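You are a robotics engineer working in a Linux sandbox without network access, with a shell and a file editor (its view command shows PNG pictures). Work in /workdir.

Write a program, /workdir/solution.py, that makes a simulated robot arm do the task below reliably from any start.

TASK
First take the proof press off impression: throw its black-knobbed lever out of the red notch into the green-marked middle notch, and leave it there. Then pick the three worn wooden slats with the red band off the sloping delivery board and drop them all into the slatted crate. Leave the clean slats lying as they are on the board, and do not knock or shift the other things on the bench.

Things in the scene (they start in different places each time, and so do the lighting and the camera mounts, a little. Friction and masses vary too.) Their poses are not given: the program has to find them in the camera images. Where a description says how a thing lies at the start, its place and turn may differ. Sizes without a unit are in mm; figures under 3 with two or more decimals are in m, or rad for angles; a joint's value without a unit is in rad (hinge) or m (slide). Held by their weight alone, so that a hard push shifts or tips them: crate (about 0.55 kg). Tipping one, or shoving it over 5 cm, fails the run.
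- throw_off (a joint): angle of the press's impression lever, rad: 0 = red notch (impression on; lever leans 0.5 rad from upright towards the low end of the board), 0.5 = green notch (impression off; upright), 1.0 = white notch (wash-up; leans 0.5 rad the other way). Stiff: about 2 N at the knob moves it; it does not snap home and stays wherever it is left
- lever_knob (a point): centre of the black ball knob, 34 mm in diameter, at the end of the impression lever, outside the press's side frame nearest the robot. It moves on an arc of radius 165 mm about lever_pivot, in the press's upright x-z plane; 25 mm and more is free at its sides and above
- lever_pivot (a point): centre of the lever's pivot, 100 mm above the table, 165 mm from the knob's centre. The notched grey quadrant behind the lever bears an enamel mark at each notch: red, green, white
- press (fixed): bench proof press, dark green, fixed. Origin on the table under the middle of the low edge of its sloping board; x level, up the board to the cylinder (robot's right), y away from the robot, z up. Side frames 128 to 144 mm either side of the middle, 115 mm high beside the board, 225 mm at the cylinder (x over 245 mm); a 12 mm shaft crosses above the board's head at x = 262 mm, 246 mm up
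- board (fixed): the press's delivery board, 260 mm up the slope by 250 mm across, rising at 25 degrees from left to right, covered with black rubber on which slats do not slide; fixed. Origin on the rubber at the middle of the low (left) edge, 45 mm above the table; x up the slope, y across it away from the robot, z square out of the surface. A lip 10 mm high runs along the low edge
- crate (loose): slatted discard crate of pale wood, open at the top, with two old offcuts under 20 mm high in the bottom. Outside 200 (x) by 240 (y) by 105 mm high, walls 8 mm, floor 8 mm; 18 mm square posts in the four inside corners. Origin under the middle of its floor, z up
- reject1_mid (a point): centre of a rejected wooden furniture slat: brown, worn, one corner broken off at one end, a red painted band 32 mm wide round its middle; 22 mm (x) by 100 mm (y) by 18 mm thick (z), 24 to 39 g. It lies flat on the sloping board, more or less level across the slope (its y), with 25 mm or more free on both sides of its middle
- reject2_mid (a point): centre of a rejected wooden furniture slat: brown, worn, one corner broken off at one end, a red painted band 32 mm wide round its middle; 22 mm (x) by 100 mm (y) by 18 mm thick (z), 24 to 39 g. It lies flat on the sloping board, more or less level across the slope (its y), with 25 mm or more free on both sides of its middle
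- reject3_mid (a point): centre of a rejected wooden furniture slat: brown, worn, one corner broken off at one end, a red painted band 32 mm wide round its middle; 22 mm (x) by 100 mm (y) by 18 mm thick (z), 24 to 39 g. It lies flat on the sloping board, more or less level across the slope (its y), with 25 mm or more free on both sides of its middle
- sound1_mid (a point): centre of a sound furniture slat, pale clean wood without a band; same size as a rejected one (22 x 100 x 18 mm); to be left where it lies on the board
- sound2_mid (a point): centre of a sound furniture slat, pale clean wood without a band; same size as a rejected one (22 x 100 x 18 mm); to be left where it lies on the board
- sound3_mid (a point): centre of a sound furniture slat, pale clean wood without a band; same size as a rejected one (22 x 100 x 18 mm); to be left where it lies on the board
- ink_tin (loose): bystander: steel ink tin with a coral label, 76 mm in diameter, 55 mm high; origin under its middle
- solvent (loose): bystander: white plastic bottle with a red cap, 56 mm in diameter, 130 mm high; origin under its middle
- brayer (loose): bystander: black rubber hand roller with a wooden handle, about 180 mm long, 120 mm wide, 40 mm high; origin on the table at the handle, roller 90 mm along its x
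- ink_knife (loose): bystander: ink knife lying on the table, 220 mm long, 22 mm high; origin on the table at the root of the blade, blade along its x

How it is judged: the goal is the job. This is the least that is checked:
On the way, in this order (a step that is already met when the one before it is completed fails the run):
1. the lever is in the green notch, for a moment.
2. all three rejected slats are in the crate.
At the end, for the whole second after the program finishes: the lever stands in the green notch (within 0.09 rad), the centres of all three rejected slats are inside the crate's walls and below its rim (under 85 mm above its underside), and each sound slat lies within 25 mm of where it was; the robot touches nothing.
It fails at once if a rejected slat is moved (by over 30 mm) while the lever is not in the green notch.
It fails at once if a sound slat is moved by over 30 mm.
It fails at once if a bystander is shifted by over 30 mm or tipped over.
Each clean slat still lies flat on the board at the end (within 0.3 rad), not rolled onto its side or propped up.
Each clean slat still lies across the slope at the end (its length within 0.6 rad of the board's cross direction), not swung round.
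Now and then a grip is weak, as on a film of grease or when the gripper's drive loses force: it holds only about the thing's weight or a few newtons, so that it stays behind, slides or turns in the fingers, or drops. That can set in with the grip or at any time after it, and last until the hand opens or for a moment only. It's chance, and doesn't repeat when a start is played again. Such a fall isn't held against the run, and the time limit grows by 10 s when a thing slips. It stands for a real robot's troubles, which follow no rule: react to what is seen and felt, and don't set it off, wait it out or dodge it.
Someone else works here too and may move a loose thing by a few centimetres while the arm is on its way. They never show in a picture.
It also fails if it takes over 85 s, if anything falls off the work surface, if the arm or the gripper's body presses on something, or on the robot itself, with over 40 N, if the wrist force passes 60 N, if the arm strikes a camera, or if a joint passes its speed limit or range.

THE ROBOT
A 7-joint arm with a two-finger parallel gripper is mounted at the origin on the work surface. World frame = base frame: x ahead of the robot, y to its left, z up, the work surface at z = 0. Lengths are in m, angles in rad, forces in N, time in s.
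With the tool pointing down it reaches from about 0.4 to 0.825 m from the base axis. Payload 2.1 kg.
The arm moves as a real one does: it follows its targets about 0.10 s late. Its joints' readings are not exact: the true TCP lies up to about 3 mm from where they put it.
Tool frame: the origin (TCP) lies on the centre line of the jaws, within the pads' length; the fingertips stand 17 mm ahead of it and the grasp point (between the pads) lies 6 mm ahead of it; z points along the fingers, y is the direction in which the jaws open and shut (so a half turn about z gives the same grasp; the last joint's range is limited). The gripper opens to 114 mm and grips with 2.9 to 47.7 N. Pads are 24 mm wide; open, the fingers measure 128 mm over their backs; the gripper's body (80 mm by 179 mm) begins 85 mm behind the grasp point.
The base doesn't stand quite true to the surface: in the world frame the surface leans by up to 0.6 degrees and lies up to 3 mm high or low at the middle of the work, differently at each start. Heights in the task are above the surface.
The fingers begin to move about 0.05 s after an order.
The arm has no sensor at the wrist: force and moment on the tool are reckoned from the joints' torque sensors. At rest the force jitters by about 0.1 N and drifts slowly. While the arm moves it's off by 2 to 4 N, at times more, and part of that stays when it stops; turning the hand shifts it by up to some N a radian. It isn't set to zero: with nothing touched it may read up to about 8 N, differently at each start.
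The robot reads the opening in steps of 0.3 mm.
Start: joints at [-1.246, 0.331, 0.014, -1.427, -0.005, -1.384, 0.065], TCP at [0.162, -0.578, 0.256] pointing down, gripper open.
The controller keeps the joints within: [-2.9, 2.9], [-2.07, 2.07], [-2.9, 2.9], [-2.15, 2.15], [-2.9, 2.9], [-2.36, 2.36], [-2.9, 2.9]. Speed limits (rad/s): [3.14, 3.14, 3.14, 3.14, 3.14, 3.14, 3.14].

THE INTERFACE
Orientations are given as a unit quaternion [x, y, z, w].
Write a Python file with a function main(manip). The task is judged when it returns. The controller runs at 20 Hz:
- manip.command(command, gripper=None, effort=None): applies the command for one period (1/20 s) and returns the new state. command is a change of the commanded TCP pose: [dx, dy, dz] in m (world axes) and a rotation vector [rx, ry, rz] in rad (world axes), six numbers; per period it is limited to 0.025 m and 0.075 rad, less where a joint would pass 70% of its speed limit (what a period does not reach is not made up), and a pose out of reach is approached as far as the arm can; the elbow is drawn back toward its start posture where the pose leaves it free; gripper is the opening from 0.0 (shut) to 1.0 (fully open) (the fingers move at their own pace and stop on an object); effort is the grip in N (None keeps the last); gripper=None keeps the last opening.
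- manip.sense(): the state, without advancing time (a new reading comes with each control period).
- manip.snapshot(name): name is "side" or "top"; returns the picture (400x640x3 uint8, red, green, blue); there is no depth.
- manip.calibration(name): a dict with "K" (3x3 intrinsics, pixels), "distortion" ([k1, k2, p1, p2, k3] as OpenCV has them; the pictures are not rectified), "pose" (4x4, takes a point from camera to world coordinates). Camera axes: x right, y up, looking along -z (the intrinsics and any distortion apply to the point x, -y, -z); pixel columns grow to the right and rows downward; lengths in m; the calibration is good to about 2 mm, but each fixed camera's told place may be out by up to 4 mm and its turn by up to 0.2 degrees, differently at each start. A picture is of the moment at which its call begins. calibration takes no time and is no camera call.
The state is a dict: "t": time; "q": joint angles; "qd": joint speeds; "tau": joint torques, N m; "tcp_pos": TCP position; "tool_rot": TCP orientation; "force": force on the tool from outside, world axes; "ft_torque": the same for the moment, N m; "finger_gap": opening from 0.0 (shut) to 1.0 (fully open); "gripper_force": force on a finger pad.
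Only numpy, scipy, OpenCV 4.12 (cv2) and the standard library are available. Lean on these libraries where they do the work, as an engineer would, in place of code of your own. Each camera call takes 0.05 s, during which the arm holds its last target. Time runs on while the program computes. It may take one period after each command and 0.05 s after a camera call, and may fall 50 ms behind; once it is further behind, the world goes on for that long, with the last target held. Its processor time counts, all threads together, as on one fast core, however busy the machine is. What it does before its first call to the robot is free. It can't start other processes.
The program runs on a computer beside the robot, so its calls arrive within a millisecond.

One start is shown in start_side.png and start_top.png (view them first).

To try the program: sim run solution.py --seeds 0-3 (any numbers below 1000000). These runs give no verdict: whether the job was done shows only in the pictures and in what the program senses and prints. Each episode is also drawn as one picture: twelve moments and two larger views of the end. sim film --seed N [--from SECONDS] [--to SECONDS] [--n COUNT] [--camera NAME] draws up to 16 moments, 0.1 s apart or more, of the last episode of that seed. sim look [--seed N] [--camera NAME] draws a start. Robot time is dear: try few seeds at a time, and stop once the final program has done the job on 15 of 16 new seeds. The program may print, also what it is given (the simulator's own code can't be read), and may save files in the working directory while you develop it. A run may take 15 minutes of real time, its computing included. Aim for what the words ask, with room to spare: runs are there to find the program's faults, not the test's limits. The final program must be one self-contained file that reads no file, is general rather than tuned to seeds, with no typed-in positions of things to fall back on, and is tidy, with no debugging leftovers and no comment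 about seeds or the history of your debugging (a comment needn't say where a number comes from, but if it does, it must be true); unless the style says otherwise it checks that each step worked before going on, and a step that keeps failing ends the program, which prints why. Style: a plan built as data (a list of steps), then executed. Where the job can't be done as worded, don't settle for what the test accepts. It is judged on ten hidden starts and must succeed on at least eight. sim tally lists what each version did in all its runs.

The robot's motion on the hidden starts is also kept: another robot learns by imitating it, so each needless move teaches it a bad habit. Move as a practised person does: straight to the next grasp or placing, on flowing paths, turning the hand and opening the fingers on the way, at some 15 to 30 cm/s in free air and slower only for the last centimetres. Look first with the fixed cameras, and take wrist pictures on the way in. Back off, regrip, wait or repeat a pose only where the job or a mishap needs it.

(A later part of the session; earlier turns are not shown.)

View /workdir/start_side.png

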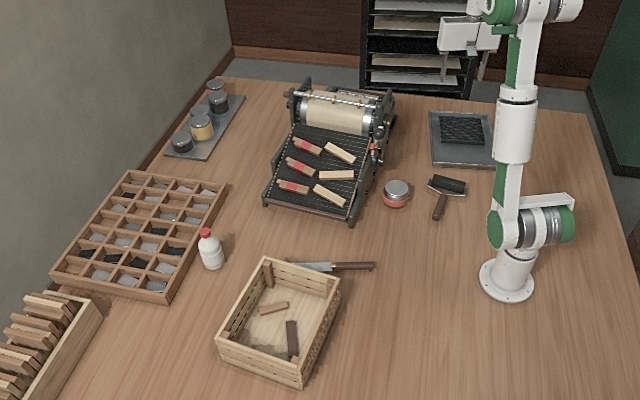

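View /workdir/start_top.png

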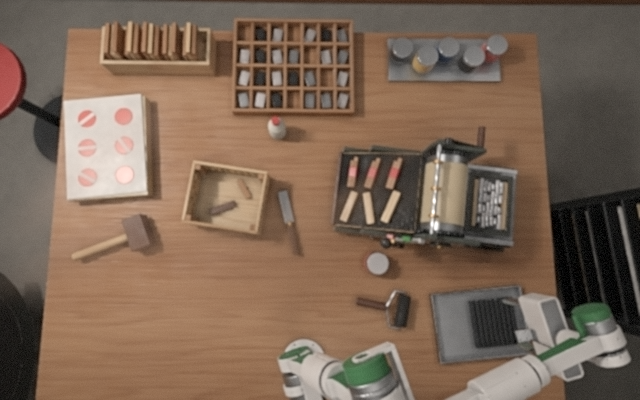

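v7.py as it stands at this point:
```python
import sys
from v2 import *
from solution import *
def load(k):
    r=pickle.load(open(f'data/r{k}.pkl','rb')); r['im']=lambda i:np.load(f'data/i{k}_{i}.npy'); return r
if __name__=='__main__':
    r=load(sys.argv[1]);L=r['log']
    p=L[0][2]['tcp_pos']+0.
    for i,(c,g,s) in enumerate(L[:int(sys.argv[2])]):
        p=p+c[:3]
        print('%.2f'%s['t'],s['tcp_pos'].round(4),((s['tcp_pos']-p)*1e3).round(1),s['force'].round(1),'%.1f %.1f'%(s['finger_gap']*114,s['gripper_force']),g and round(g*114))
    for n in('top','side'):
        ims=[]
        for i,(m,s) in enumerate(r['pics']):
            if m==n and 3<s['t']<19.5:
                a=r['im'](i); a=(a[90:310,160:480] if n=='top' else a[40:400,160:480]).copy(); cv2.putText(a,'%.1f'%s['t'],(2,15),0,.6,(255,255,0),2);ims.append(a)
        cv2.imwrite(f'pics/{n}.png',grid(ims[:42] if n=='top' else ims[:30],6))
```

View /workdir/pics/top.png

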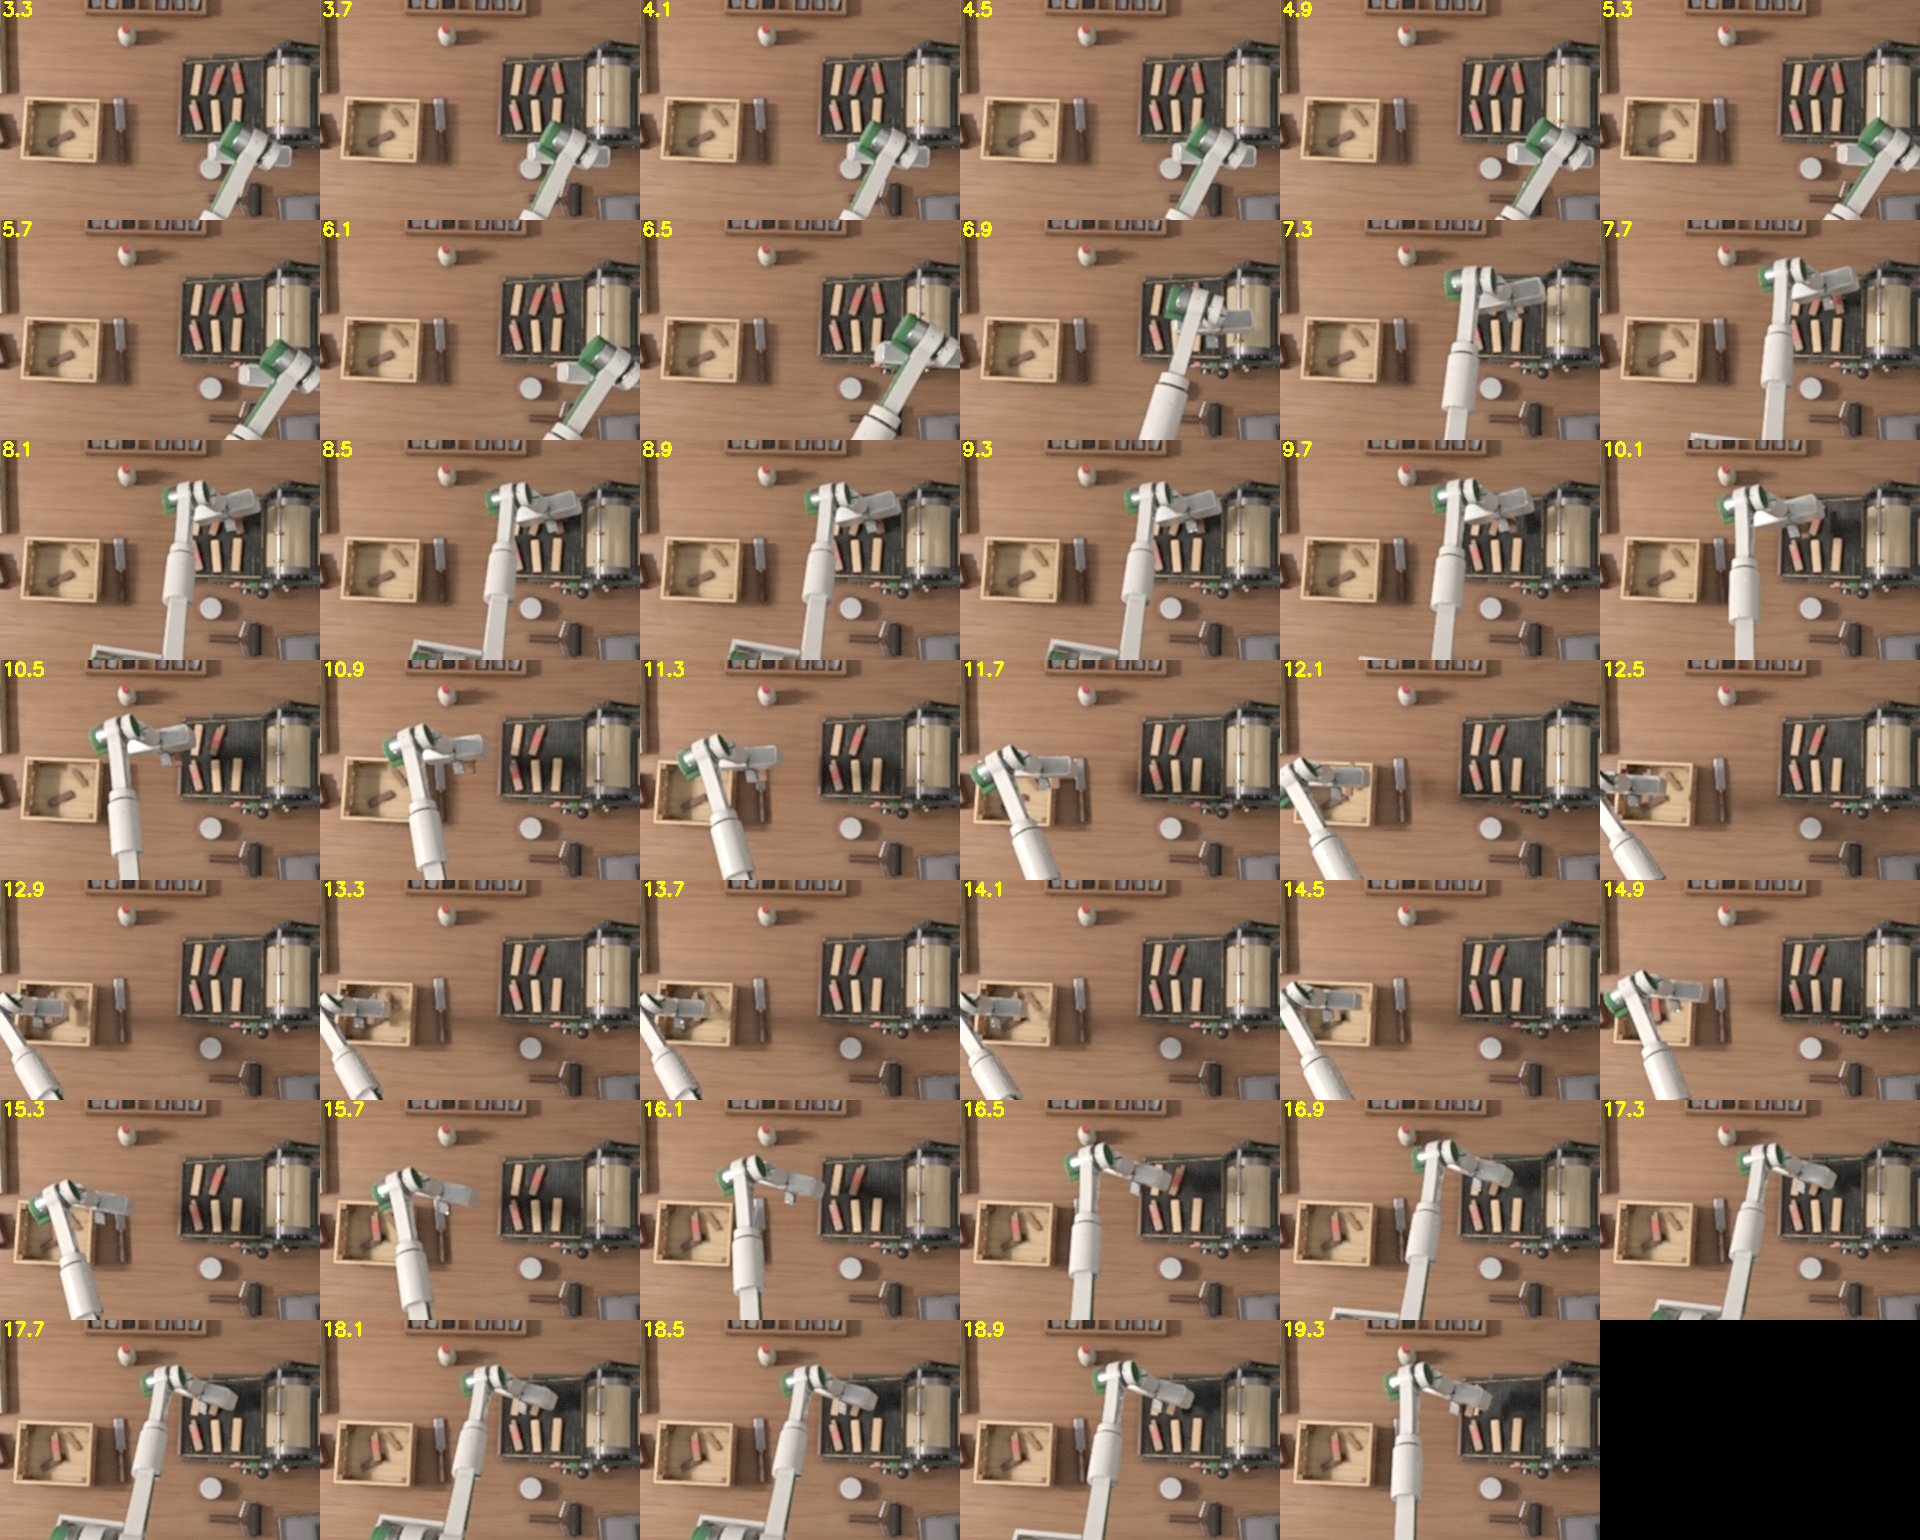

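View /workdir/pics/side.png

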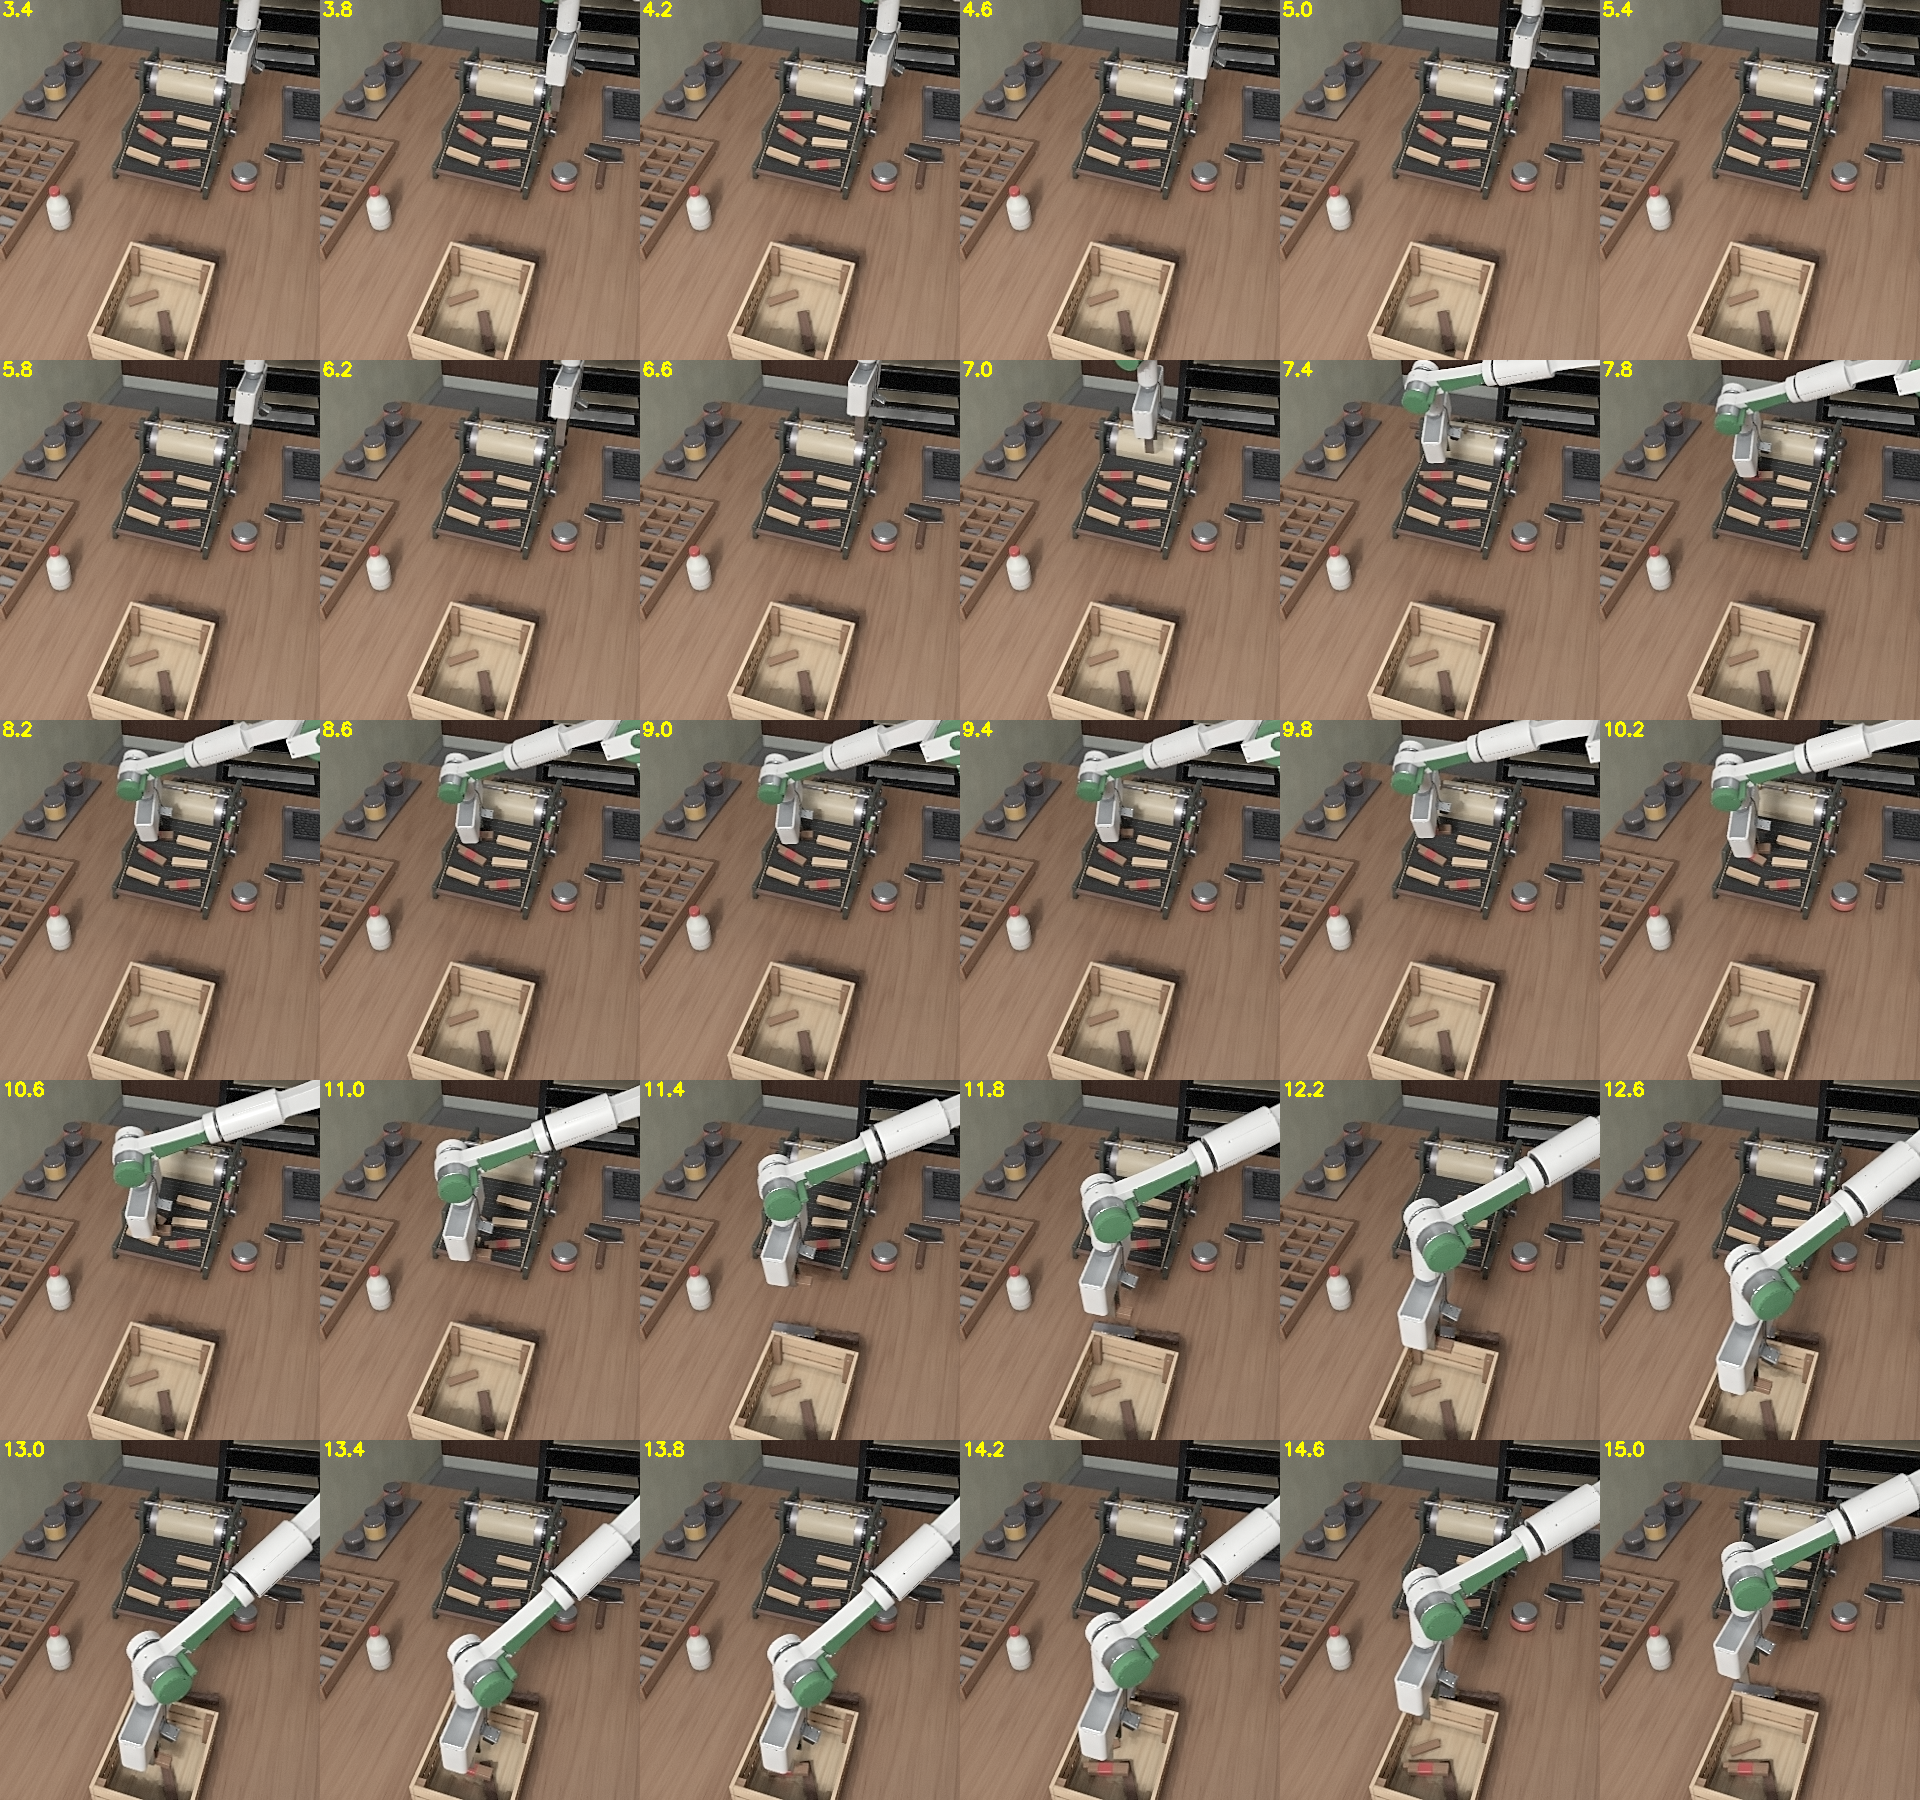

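```bash
cd /workdir; cat > v8.py <<'E'
from v7 import *
for k in ('3615746','3431302'):
    r=load(k);L=r['log']
    p=L[0][2]['tcp_pos']+0.;print('start',p)
    last=None
    for i,(c,g,s) in enumerate(L):
        p=p+c[:3]
        if g==0 and L[i-1][1]!=0: print('close %.1f'%s['t'],((s['tcp_pos']-p)*1e3).round(1),[round(x[2]['gripper_force']) for x in L[i:i+60:3]],[round(x[2]['finger_gap']*114,1) for x in L[i+9:i+60:12]])
    V=[View(Camera(r['cal'][n]),r['im'](i)) for i,n in enumerate(('top','side'))]
    pr=find_press(V);cam=dict(top=V[0].camera,side=V[1].camera)
    print('tcp at lever end',[pr.local(s['tcp_pos']) for c,g,s in L if g and abs(g*114-50)<.1][0])
    print([(n[0],round(s['t'],1),*np.round(find_lever([View(cam[n],r['im'](i))],pr),2).tolist()) for i,(n,s) in enumerate(r['pics']) if 5<s['t']<12])
    if k=='3615746':
        ims=[]
        for t in (4.2,8.6,13.4):
          for n in cam:
            i=min((i for i,(m,s) in enumerate(r['pics']) if m==n),key=lambda i:abs(r['pics'][i][1]['t']-t));s=r['pics'][i][1]
            F=Frame(s['tcp_pos'],Rotation.from_quat(s['tool_rot']).as_matrix())
            u=cam[n].project(F.world([0,0,-.06])).round().astype(int)
            a=up(r['im'](i)[u[1]-50:u[1]+50,u[0]-50:u[0]+50],6)
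            for x in(0,.04,.06,.08,.1):
              for z in (.017,-.04,-.06,-.08,-.1):
                c=(cam[n].project(F.world([x,0,z]))-u+50.5)*6
                cv2.circle(a,tuple(c.round().astype(int)),3,(0,255,255) if z!=-.08 else (255,0,0),-1)
            ims.append(a)
        cv2.imwrite('pics/a.png',grid(ims[::2]+ims[1::2],3));print(F.axes)
E
python3 v8.py
```

View /workdir/pics/a.png

```text
start [ 0.1665 -0.5767  0.2527]
close 3.7 [-4.2 -1.   2.8] [0, 8, 8, 8, 8, 8, 8, 8, 8, 8, 0, 0, 0, 0, 0, 0, 0, 0, 0, 0] [33.6, 33.6, 47.1, 43.9, 43.9]
close 8.7 [-5.  -1.2  2.3] [0, 0, 20, 9, 9, 9, 9, 9, 9, 9, 9, 9, 9, 9, 9, 9, 9, 9, 9, 9] [22.1, 22.1, 22.1, 22.1, 22.1]
close 17.9 [-4.6 -1.9  2.7] [0, 0, 20, 20, 20, 20, 20, 20, 20, 20, 20, 20, 20, 20, 20, 20, 20, 20, 20, 20] [21.8, 21.8, 21.8, 21.8, 21.8]
close 26.1 [-4.4 -1.5  2.8] [0, 20, 20, 20, 20, 20, 20, 20, 20, 20, 20, 20, 20, 20, 20, 20, 20, 20, 20, 0] [21.8, 21.8, 21.8, 21.8, 25.0]
tcp at lever end [ 0.2119 -0.174   0.274 ]
[('t', 5.3, 0.7, 0.53), ('s', 5.4, 0.24, 0.38), ('t', 5.7, 0.74, 0.65), ('s', 5.8, 0.24, 0.4), ('t', 6.1, 0.71, 0.24), ('s', 6.2, 0.27, 0.5), ('t', 6.5, 0.24, 0.38), ('s', 6.6, 0.5, 0.45), ('t', 6.9, 0.52, 0.85), ('s', 7.0, 0.51, 0.41), ('t', 7.3, 0.52, 0.84), ('s', 7.4, 0.5, 0.43), ('t', 7.7, 0.52, 0.85), ('s', 7.8, 0.51, 0.45), ('t', 8.1, 0.52, 0.84), ('s', 8.2, 0.51, 0.44), ('t', 8.5, 0.52, 0.85), ('s', 8.6, 0.5, 0.44), ('t', 8.9, 0.52, 0.85), ('s', 9.0, 0.51, 0.44), ('t', 9.3, 0.52, 0.84), ('s', 9.4, 0.51, 0.45), ('t', 9.7, 0.52, 0.84), ('s', 9.8, 0.51, 0.45), ('t', 10.1, 0.52, 0.85), ('s', 10.2, 0.5, 0.46), ('t', 10.5, 0.52, 0.85), ('s', 10.6, 0.49, 0.47), ('t', 10.9, 0.52, 0.86), ('s', 11.0, 0.5, 0.52), ('t', 11.3, 0.53, 0.89), ('s', 11.4, 0.52, 0.59), ('t', 11.7, 0.53, 0.82), ('s', 11.8, -0.09, 0.36)]
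[[ 0.9998 -0.0179  0.0045]
 [-0.0179 -0.9998 -0.0062]
 [ 0.0046  0.0061 -1.    ]]
start [ 0.1643 -0.5755  0.2535]
close 4.3 [-2.8 -2.   1.3] [0, 2, 8, 8, 8, 8, 8, 8, 8, 8, 8, 0, 0, 0, 0, 0, 0, 0, 0, 0] [33.6, 33.6, 47.1, 43.9, 43.9]
close 9.6 [-2.5 -2.3  1.8] [0, 0, 20, 20, 20, 20, 20, 20, 20, 20, 20, 20, 20, 20, 20, 20, 20, 20, 20, 20] [22.1, 22.1, 22.1, 22.1, 22.1]
close 17.7 [-2.3 -3.   2.1] [0, 20, 20, 1, 20, 20, 20, 20, 20, 20, 20, 20, 20, 20, 20, 20, 20, 20, 20, 20] [22.1, 22.1, 22.1, 22.1, 22.1]
close 24.9 [-2.2 -2.7  2.1] [0, 20, 20, 20, 20, 20, 20, 20, 20, 20, 20, 20, 20, 20, 20, 20, 0, 0, 0, 0] [22.1, 22.1, 22.1, 22.1, 43.9]
tcp at lever end [ 0.2139 -0.1723  0.2728]
[('s', 5.0, 0.01, 0.38), ('t', 5.4, -0.14, 0.38), ('s', 5.4, 0.21, 0.34), ('t', 5.8, 0.2, 0.17), ('s', 5.8, 0.23, 0.32), ('t', 6.2, -0.09, 0.16), ('s', 6.2, 0.23, 0.39), ('t', 6.6, -0.06, 0.16), ('s', 6.6, 0.23, 0.33), ('t', 7.0, 0.83, 0.19), ('s', 7.0, 0.23, 0.32), ('t', 7.4, 0.54, 0.85), ('s', 7.4, 0.23, 0.33), ('t', 7.8, 0.53, 0.56), ('s', 7.8, 0.23, 0.34), ('t', 8.2, 0.53, 0.52), ('s', 8.2, 0.23, 0.33), ('t', 8.6, 0.53, 0.54), ('s', 8.6, 0.23, 0.31), ('t', 9.0, 0.53, 0.54), ('s', 9.0, 0.23, 0.31), ('t', 9.4, 0.53, 0.54), ('s', 9.4, 0.23, 0.3), ('t', 9.8, 0.53, 0.54), ('s', 9.8, 0.23, 0.3), ('t', 10.2, 0.53, 0.55), ('s', 10.2, 0.23, 0.29), ('t', 10.6, 0.53, 0.56), ('s', 10.6, 0.23, 0.29), ('t', 11.0, 0.53, 0.54), ('s', 11.0, 0.23, 0.31), ('t', 11.4, 0.53, 0.54), ('s', 11.4, 0.23, 0.31), ('t', 11.8, 0.53, 0.53), ('s', 11.8, 0.23, 0.28)]
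```

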